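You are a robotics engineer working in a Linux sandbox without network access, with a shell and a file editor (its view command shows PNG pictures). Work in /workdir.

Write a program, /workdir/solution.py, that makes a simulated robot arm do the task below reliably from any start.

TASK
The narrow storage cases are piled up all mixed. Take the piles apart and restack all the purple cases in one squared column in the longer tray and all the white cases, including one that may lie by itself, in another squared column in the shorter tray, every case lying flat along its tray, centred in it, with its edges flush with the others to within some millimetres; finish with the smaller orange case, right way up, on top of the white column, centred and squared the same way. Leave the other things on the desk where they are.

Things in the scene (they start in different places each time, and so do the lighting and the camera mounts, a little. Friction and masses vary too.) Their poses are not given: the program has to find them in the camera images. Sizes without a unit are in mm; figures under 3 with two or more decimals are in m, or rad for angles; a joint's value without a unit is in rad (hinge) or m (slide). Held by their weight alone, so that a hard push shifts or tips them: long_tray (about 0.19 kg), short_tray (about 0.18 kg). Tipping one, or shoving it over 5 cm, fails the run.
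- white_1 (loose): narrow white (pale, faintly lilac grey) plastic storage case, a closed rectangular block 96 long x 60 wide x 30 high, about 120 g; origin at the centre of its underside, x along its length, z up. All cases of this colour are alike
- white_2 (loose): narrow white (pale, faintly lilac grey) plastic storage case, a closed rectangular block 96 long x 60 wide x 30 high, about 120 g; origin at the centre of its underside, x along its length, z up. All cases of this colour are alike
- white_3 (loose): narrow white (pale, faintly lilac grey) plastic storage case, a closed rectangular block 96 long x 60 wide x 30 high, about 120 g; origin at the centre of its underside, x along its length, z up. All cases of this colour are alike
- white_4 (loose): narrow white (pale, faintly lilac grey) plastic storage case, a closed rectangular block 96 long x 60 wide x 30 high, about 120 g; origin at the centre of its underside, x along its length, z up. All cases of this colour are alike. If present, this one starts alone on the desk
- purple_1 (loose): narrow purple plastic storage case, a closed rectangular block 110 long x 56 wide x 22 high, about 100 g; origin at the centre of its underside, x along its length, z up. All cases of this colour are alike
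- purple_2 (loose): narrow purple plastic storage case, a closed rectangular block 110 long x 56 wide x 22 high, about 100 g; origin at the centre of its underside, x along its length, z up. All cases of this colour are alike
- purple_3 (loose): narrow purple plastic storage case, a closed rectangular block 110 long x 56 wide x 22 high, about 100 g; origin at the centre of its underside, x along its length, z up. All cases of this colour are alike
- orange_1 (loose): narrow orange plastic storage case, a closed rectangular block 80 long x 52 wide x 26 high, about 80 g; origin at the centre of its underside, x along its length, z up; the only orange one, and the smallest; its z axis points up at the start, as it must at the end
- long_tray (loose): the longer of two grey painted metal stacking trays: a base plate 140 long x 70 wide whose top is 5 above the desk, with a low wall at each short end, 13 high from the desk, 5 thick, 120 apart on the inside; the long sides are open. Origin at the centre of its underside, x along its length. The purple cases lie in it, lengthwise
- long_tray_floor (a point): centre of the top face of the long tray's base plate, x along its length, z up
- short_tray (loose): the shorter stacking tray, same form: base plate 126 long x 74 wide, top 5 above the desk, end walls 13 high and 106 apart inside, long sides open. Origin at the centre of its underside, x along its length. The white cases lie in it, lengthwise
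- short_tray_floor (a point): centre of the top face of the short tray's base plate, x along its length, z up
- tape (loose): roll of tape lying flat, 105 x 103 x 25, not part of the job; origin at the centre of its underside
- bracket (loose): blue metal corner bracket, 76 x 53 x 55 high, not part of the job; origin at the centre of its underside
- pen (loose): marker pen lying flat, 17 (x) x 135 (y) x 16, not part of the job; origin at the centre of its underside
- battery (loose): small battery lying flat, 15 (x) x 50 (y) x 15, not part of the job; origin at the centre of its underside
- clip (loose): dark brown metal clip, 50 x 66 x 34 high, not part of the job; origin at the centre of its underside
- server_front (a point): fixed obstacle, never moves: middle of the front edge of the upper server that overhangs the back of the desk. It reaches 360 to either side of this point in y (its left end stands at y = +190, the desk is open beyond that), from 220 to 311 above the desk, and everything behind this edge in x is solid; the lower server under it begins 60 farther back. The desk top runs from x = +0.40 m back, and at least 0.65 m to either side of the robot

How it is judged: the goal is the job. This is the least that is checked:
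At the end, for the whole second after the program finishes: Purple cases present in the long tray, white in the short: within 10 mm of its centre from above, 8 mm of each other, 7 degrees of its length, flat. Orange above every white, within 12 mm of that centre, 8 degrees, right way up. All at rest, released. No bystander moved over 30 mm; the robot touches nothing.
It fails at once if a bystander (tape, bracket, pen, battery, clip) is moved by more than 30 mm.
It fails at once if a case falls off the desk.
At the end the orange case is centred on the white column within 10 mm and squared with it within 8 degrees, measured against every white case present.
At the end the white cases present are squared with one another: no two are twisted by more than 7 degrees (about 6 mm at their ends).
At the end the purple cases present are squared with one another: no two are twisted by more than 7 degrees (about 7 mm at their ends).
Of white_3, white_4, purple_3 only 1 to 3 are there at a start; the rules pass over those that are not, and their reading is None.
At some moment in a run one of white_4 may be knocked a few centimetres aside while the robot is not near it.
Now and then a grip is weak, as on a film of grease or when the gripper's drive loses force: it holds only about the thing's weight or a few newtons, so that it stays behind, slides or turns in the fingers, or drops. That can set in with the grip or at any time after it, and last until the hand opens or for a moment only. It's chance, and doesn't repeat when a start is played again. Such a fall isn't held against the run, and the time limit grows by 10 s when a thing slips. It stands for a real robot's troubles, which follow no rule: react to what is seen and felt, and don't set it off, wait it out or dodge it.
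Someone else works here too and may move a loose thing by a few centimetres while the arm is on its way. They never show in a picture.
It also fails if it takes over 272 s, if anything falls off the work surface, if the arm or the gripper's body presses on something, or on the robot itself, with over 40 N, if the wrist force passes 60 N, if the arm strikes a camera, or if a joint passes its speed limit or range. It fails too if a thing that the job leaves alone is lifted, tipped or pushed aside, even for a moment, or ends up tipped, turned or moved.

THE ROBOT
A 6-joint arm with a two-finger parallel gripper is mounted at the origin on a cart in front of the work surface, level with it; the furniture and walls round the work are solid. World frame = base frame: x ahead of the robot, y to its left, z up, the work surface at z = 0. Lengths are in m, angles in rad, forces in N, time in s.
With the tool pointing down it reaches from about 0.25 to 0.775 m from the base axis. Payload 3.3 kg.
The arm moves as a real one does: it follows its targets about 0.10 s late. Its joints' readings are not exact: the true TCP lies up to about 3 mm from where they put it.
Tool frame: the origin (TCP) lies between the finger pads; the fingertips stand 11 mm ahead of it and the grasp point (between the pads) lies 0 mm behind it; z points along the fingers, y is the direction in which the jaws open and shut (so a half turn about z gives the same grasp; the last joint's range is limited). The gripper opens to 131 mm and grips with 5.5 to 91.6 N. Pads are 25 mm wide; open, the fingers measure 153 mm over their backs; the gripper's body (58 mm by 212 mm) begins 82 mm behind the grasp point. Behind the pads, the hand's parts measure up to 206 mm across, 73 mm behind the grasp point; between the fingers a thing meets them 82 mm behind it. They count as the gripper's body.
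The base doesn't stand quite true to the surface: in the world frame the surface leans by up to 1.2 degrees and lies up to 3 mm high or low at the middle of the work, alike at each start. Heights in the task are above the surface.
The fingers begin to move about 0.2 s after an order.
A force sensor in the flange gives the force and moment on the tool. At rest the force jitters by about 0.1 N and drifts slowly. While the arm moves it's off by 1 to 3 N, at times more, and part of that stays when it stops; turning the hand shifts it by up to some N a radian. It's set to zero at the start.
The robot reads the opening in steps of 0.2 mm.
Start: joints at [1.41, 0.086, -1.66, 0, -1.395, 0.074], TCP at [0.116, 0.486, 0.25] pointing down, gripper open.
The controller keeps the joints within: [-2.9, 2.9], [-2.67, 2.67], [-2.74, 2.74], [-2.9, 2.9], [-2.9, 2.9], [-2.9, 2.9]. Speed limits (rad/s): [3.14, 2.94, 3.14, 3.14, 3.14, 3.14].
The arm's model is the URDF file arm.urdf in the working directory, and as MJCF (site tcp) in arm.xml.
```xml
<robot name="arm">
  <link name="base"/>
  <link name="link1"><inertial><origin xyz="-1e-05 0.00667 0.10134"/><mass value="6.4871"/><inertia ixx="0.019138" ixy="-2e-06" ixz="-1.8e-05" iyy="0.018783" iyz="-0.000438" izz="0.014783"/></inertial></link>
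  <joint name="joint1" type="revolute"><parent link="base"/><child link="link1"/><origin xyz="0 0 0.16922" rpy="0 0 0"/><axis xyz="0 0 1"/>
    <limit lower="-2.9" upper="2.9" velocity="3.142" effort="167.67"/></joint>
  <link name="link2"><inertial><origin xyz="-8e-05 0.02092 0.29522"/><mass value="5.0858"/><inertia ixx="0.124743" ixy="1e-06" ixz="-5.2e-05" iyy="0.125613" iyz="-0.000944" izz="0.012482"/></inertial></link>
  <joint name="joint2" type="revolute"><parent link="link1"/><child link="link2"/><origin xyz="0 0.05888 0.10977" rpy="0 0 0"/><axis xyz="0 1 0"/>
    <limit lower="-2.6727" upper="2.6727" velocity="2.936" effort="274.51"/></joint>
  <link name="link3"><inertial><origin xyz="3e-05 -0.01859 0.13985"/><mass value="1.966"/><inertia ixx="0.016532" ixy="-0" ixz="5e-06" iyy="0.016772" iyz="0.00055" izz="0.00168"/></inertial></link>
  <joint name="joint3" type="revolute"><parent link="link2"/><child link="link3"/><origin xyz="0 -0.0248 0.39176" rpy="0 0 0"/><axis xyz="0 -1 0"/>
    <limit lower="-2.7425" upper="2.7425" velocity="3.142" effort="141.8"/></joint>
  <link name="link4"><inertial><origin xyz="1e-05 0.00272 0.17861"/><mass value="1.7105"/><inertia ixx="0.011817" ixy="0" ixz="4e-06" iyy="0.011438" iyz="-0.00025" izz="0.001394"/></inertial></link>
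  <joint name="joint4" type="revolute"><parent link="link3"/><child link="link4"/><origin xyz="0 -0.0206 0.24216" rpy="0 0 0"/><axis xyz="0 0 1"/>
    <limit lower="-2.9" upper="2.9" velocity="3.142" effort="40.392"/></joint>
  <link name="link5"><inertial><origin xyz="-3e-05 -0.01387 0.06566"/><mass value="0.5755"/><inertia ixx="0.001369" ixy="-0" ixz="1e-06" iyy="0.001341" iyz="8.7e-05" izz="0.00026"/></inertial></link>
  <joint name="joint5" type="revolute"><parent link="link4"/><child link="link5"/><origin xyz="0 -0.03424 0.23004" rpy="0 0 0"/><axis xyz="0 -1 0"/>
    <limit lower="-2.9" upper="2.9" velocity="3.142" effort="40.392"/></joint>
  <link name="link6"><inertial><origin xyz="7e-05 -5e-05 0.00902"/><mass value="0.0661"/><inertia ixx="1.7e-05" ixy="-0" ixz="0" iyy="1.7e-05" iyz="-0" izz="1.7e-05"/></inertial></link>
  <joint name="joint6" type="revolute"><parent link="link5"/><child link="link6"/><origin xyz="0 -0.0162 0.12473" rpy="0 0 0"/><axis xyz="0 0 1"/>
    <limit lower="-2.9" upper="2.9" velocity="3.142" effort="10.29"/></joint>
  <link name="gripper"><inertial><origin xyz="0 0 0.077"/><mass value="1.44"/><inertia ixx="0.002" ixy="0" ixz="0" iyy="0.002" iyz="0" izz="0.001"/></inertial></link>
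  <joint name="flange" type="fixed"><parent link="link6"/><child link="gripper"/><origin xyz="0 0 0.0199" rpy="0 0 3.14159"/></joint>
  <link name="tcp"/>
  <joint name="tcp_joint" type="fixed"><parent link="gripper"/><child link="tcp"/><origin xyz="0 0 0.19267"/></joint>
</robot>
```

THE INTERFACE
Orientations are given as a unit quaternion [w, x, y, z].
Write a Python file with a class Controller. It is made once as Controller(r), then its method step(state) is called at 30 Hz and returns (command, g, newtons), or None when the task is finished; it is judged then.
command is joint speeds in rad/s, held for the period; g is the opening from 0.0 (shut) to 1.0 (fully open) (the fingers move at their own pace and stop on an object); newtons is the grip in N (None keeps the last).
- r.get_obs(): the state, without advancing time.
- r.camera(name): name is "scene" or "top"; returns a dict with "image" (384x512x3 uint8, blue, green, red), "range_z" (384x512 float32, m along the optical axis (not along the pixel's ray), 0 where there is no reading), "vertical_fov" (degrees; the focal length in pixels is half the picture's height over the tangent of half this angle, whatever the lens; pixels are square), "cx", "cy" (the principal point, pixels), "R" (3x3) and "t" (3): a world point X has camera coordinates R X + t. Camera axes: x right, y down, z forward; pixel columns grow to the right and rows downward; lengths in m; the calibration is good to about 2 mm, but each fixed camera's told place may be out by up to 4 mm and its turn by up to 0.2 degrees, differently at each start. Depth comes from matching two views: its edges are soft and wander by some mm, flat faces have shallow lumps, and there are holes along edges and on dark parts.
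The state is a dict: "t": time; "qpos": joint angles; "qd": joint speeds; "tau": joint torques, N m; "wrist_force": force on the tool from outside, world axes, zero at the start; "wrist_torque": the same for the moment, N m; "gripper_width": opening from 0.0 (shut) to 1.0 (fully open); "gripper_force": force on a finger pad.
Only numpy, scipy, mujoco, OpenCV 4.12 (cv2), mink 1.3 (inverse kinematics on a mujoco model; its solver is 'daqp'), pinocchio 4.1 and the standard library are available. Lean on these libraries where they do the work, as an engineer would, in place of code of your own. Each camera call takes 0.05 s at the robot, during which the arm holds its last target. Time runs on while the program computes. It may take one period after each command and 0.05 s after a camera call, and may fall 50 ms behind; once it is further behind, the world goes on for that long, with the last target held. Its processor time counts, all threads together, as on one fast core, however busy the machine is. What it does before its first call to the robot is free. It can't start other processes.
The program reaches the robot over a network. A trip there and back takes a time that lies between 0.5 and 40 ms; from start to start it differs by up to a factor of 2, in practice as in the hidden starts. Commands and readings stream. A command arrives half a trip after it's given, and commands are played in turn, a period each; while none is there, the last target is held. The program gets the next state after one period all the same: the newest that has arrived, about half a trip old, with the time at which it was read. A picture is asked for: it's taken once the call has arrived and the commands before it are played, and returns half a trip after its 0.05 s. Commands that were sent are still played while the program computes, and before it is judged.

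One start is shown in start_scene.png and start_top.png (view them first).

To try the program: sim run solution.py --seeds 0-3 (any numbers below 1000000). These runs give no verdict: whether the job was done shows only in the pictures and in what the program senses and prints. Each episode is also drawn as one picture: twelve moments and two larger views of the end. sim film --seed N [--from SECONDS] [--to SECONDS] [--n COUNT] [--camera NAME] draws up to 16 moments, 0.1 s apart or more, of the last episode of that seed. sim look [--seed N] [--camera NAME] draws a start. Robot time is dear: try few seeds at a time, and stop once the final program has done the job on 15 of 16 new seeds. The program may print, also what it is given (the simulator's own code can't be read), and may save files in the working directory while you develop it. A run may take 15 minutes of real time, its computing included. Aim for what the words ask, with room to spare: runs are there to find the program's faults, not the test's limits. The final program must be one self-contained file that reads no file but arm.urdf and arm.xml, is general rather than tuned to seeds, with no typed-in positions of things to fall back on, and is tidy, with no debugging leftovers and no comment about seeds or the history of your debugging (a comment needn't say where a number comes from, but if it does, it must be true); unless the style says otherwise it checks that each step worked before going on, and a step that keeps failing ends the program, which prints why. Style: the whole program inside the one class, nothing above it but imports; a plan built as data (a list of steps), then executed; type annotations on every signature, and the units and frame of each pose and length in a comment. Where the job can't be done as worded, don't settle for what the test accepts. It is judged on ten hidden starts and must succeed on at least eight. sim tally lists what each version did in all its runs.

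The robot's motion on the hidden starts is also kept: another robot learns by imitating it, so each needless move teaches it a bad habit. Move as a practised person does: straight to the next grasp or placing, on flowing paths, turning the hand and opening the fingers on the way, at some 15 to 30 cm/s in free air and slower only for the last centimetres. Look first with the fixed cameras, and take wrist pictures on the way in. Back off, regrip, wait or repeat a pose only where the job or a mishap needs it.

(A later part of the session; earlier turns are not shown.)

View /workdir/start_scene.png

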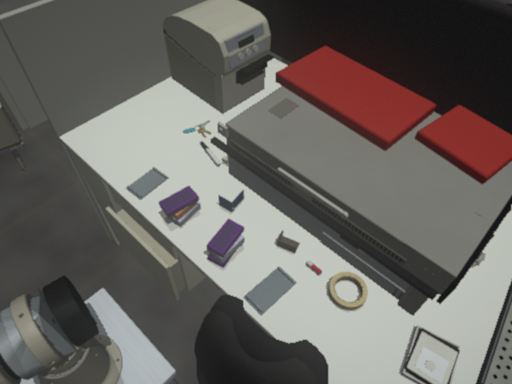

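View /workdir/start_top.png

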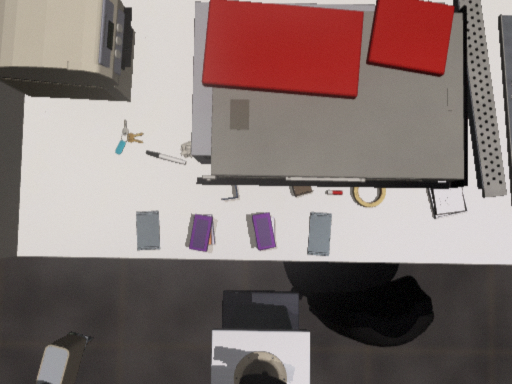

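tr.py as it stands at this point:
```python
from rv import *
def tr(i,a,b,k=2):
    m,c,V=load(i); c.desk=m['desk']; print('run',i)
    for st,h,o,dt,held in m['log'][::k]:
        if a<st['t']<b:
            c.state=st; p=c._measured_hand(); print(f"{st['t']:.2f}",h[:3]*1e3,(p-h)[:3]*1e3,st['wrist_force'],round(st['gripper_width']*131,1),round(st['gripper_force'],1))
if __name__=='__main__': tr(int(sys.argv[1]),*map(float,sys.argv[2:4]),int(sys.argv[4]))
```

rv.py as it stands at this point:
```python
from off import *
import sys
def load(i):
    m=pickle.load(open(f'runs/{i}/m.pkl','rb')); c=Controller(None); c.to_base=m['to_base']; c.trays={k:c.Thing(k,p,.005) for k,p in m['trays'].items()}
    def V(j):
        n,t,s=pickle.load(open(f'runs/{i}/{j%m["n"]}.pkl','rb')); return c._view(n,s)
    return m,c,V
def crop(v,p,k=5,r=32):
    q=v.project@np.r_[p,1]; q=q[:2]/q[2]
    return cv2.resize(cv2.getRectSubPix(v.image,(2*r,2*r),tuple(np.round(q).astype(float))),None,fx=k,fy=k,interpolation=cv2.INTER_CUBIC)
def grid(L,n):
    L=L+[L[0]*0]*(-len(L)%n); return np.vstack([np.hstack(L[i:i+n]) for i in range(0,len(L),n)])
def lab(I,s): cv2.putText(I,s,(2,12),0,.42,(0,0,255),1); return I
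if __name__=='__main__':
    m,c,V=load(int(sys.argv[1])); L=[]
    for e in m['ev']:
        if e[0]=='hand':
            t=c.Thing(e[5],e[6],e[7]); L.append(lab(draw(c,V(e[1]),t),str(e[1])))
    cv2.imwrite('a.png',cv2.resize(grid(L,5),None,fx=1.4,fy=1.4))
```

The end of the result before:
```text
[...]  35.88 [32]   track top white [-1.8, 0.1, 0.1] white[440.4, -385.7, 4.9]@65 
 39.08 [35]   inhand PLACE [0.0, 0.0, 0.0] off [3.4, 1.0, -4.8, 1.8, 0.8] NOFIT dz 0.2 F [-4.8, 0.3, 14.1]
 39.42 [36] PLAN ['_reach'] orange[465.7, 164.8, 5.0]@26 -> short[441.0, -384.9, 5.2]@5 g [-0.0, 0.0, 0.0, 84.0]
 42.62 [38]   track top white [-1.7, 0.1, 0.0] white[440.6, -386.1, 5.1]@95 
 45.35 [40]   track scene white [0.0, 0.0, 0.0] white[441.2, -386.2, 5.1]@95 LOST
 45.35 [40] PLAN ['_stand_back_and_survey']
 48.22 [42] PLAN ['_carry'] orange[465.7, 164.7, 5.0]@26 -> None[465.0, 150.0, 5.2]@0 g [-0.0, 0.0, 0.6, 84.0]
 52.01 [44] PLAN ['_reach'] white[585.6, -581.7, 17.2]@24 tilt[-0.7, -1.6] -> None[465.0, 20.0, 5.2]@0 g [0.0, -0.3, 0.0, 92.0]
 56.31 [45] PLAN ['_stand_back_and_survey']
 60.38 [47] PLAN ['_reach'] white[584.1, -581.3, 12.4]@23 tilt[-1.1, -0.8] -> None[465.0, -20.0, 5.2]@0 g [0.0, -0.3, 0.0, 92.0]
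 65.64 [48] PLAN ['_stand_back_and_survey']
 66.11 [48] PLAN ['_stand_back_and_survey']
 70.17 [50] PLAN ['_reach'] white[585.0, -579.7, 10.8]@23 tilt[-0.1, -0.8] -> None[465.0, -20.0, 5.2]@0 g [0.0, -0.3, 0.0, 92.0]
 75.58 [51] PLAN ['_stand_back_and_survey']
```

```bash
cd /workdir; grep -E "^ (18\.|17\.|16\.|15\.|14\.9)" logs/6.txt | cut -c1-300; grep -E "^ (48|52)" logs/8.txt; python tr.py 5 6.0 8.1 3; python - <<'E'
from rv import *
m,c,V=load(8); L=[lab(crop(V(j),[.44,-.385,.04],r=40),str(j)) for j in(39,40,41,42)]
m,c,V=load(6); L+=[lab(crop(V(j),[.47,.38,.04],r=40),str(j)) for j in(17,18,19,20)]
m,c,V=load(5); L+=[lab(crop(V(j),[.47,.53,.04],r=40),str(j)) for j in(38,40,41,43)]
cv2.imwrite('b.png',grid(L,4))
E
```

View /workdir/b.png

View /workdir/pics/film_23_9.png

```text
 14.97 [15]   inhand PLACE [-0.9, 0.5, 0.0] off [-0.5, 2.3, -4.2, -3.1, 0.9]  dz 0.7 F [0.1, -5.6, 15.7]
 15.34 [16] PLAN ['_reach'] white[462.8, 194.8, -13.3]@52 -> short[475.3, 378.5, 0.6]@5 g [0.0, 0.0, 0.0, 92.0] | purple[485.6, -187.2, 12.8]@78 white[462.8, 194.8, -13.3]@52 purple[462.9, 4.9, 9.3]@27 white[480.8, -334.5, -3.9]@30 white[475.0, 379.7, 0.6]@35
 17.61 [19]   inhand pick [-0.0, 0.0, 0.0] off [-0.5, 2.3, -4.2, -3.1, 0.4]  dz 0.0 F [2.3, -6.4, 0.6]
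 18.62 [20]   track scene None [-2.4, -3.8, 7.7] purple[460.5, 190.9, -5.7]@22 
 18.62 [20] PLAN ['_carry'] white[462.9, 194.8, -13.5]@52 -> None[468.4, 540.0, 0.6]@0 g [0.0, 0.0, 0.4, 92.0] | purple[485.7, -187.2, 12.8]@78 purple[463.1, 4.9, 9.2]@27 white[480.7, -334.5, -4.0]@30 white[474.4, 379.6, 0.5]@35 purple[460.5, 190.9, -5.7]@22
 48.22 [42] PLAN ['_carry'] orange[465.7, 164.7, 5.0]@26 -> None[465.0, 150.0, 5.2]@0 g [-0.0, 0.0, 0.6, 84.0] | white[439.6, -385.0, 5.5]@65 purple[454.4, -181.9, 6.2]@49 white[585.6, -581.7, 17.2]@24 tilt[-0.7, -1.6]
 52.01 [44] PLAN ['_reach'] white[585.6, -581.7, 17.2]@24 tilt[-0.7, -1.6] -> None[465.0, 20.0, 5.2]@0 g [0.0, -0.3, 0.0, 92.0] | white[439.9, -384.9, 5.5]@65 purple[454.4, -181.9, 6.3]@49 white[585.6, -581.7, 17.2]@24 tilt[-0.7, -1.6] orange[465.0, 150.0, 5.2]@26
run 5
6.03 [ 477.5 -185.2   30.8] [ 0.4  0.5 10.9] [-1.  -4.8 -1.1] 55.8 16.0
6.13 [ 477.5 -185.2   27. ] [ 2.  -0.4  7.7] [-0.4 -3.6 -1.2] 55.8 16.0
6.23 [ 477.5 -185.2   25.2] [ 2.3 -0.5  4.9] [-1.1 -3.4 -0.7] 55.8 16.0
6.33 [ 477.5 -185.2   24.5] [ 1.4 -0.3  2.5] [-1.  -3.5 -0.5] 55.8 16.0
6.43 [ 477.5 -185.2   23.6] [ 1.1 -0.1  2.2] [-0.8 -3.7 -0.2] 55.8 16.0
6.53 [ 477.5 -185.2   22.7] [ 1.1 -0.2  2.4] [-0.9 -3.8 -0.1] 55.8 16.0
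6.63 [ 477.5 -185.2   24.9] [ 1.1 -0.1 -0.3] [-2.7  0.1 21.9] 55.8 16.0
6.80 [ 477.3 -185.4   28.2] [ 1.3  0.1 -3.6] [-2.8 -0.1 21.3] 55.8 16.0
6.90 [ 475.7 -187.    29.6] [ 2.8  1.6 -4.8] [-0.7 -3.7 -1. ] 55.8 16.0
7.00 [ 475.3 -187.5   27.2] [ 1.7  1.  -0.4] [-1.2 -3.9 -0.7] 55.8 16.0
7.10 [ 475.2 -187.5   26.7] [ 0.9 -0.3  0.7] [-0.4 -3.9 -0.8] 55.8 16.0
7.20 [ 475.2 -187.5   25.8] [-0.1 -0.3  1. ] [-0.8 -3.4 -0.8] 55.8 16.0
7.30 [ 475.2 -187.5   24.9] [-0.4 -0.2  1.8] [-0.3 -3.3 -0.6] 55.8 16.0
7.40 [ 475.2 -187.5   24. ] [ 0.  -0.4  2.5] [-0.6 -3.2 -0.7] 55.8 16.0
7.50 [ 475.2 -187.5   23.1] [ 0.7 -0.6  3.2] [-0.8 -3.5 -0.7] 55.8 16.0
7.60 [ 475.2 -187.5   22.2] [ 0.9 -0.6  3.4] [-0.5 -3.1 -0.1] 55.8 16.0
7.70 [ 475.2 -187.5   24.7] [ 0.8 -0.6 -0.1] [-3.7 -0.2 32.7] 55.8 16.0
7.93 [ 475.2 -187.5   24.7] [ 0.8 -0.6 -0.1] [-3.6 -0.2 32.8] 55.8 16.0
8.03 [ 475.2 -187.5   25. ] [ 0.7 -0.5 -0.6] [ 1.9 -4.2  3.2] 60.9 0.0
```

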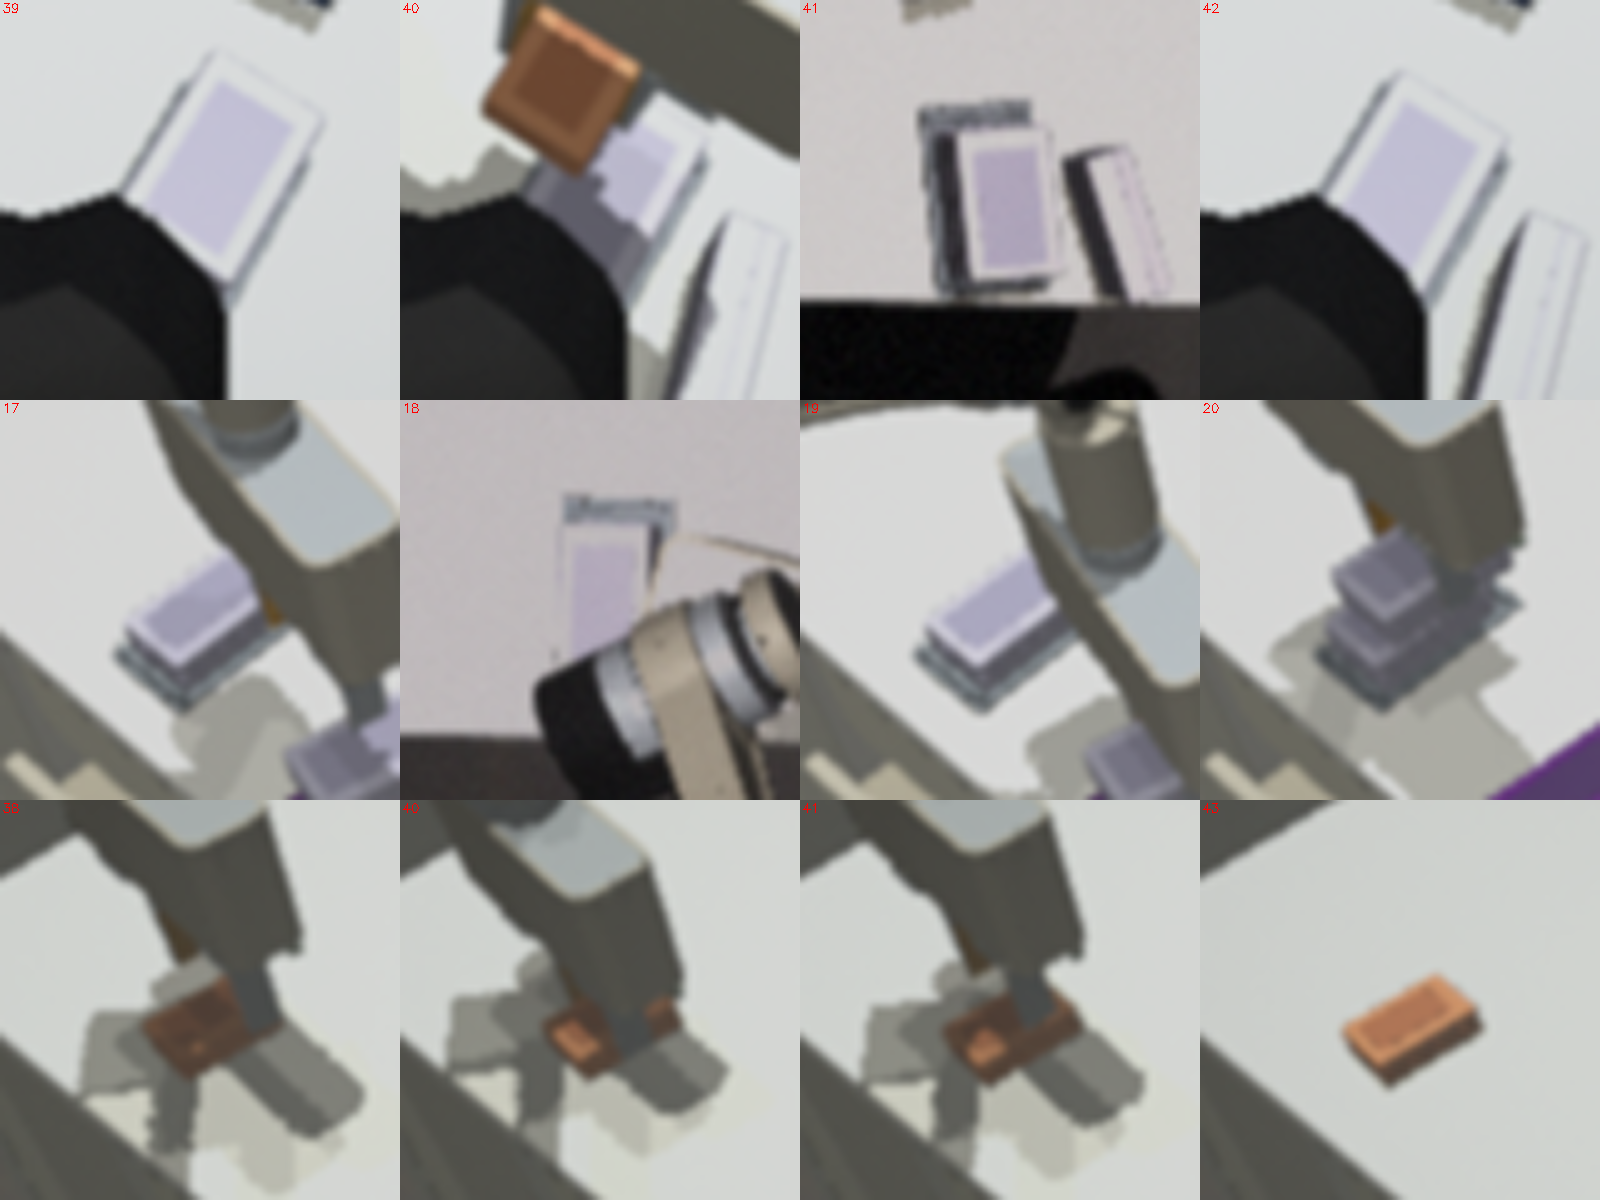

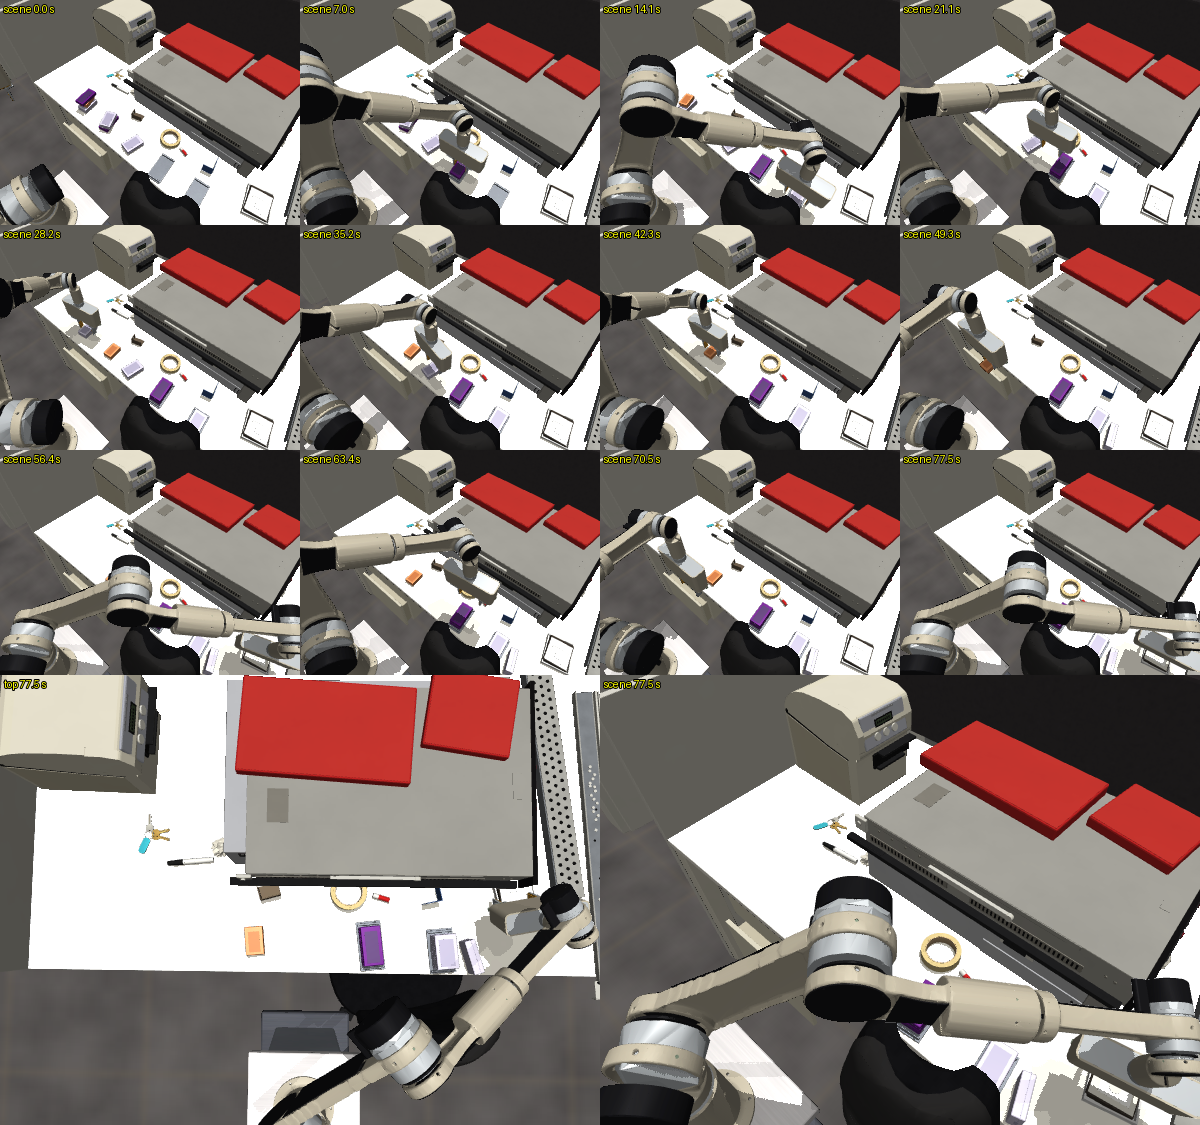

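```bash
cd /workdir; python - <<'E'
from rv import *
L=[]
for i,js in((6,(9,18,22,26,29,31)),):
  m,c,V=load(i)
  for j in js:
    v=V(j)
    if v.name!='top': v=V(j+1) if V(j+1).name=='top' else V(j-1)
    h=cv2.applyColorMap(np.clip(v.height/.3*255,0,255).astype('u1'),cv2.COLORMAP_TURBO); h[v.depth==0]=0
    o=c._overhead(v); I=v.image.copy(); I[o]//=2; I[~o&(v.height>.014)&(v.height<.175)]=(0,0,255)
    L.append(cv2.resize(np.hstack([I[170:290,20:420],h[170:290,20:420]]),None,fx=2,fy=2,interpolation=0))
cv2.imwrite('a.png',np.vstack(L))
m,c,V=load(8); vs=[V(41),V(42)]; c.server_x=.61; c.hand=np.array([.3,.08,.19,0,0])
ob=c._fit_box
def fb(kind,l,v):
    t=time.time(); r=ob(kind,l,v); print(kind,len(l),l.mean(0)*1e3,r[0].pose*U,r[0].top,r[0].tilt*57.3,r[1],time.time()-t); return r
c._fit_box=fb; c.total_height=.134; c._survey(vs); print([(t.kind,t.pose*U,t.top) for t in c.cases])
cv2.imwrite('b.png',np.hstack([crop(Controller.View('',cv2.applyColorMap(np.clip(v.height/.1*255,0,255).astype('u1'),cv2.COLORMAP_TURBO),0,0,0,v.project,0),[.44,-.44,.04],8,40) for v in vs]))
E
```

View /workdir/a.png

View /workdir/b.png

```text
orange 141 [ 580.1 -122.6   18.6] [ 569.6 -123.4   86. ] 0.00469370423320041 [ -4.3 101.5] 0.0 0.4888784885406494
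white 90 [ 581.6 -553.1   23.3] [ 585.6 -581.7   17.2] 0.023736406350427522 [-0.7 -1.6] 2159.561241406589 0.5385637283325195
white 356 [ 432.4 -457.5   45. ] [ 428.3 -464.7   19.2] 0.042837088355813825 [-85.6 -26.7] 0.0 0.4825901985168457
[('white', array([ 439.6, -385. ,    5.5]), 0.065), ('purple', array([ 454.4, -181.9,    6.2]), 0.048999999999999995), ('white', array([ 585.6, -581.7,   17.2]), np.float64(0.023736406350427522))]
```

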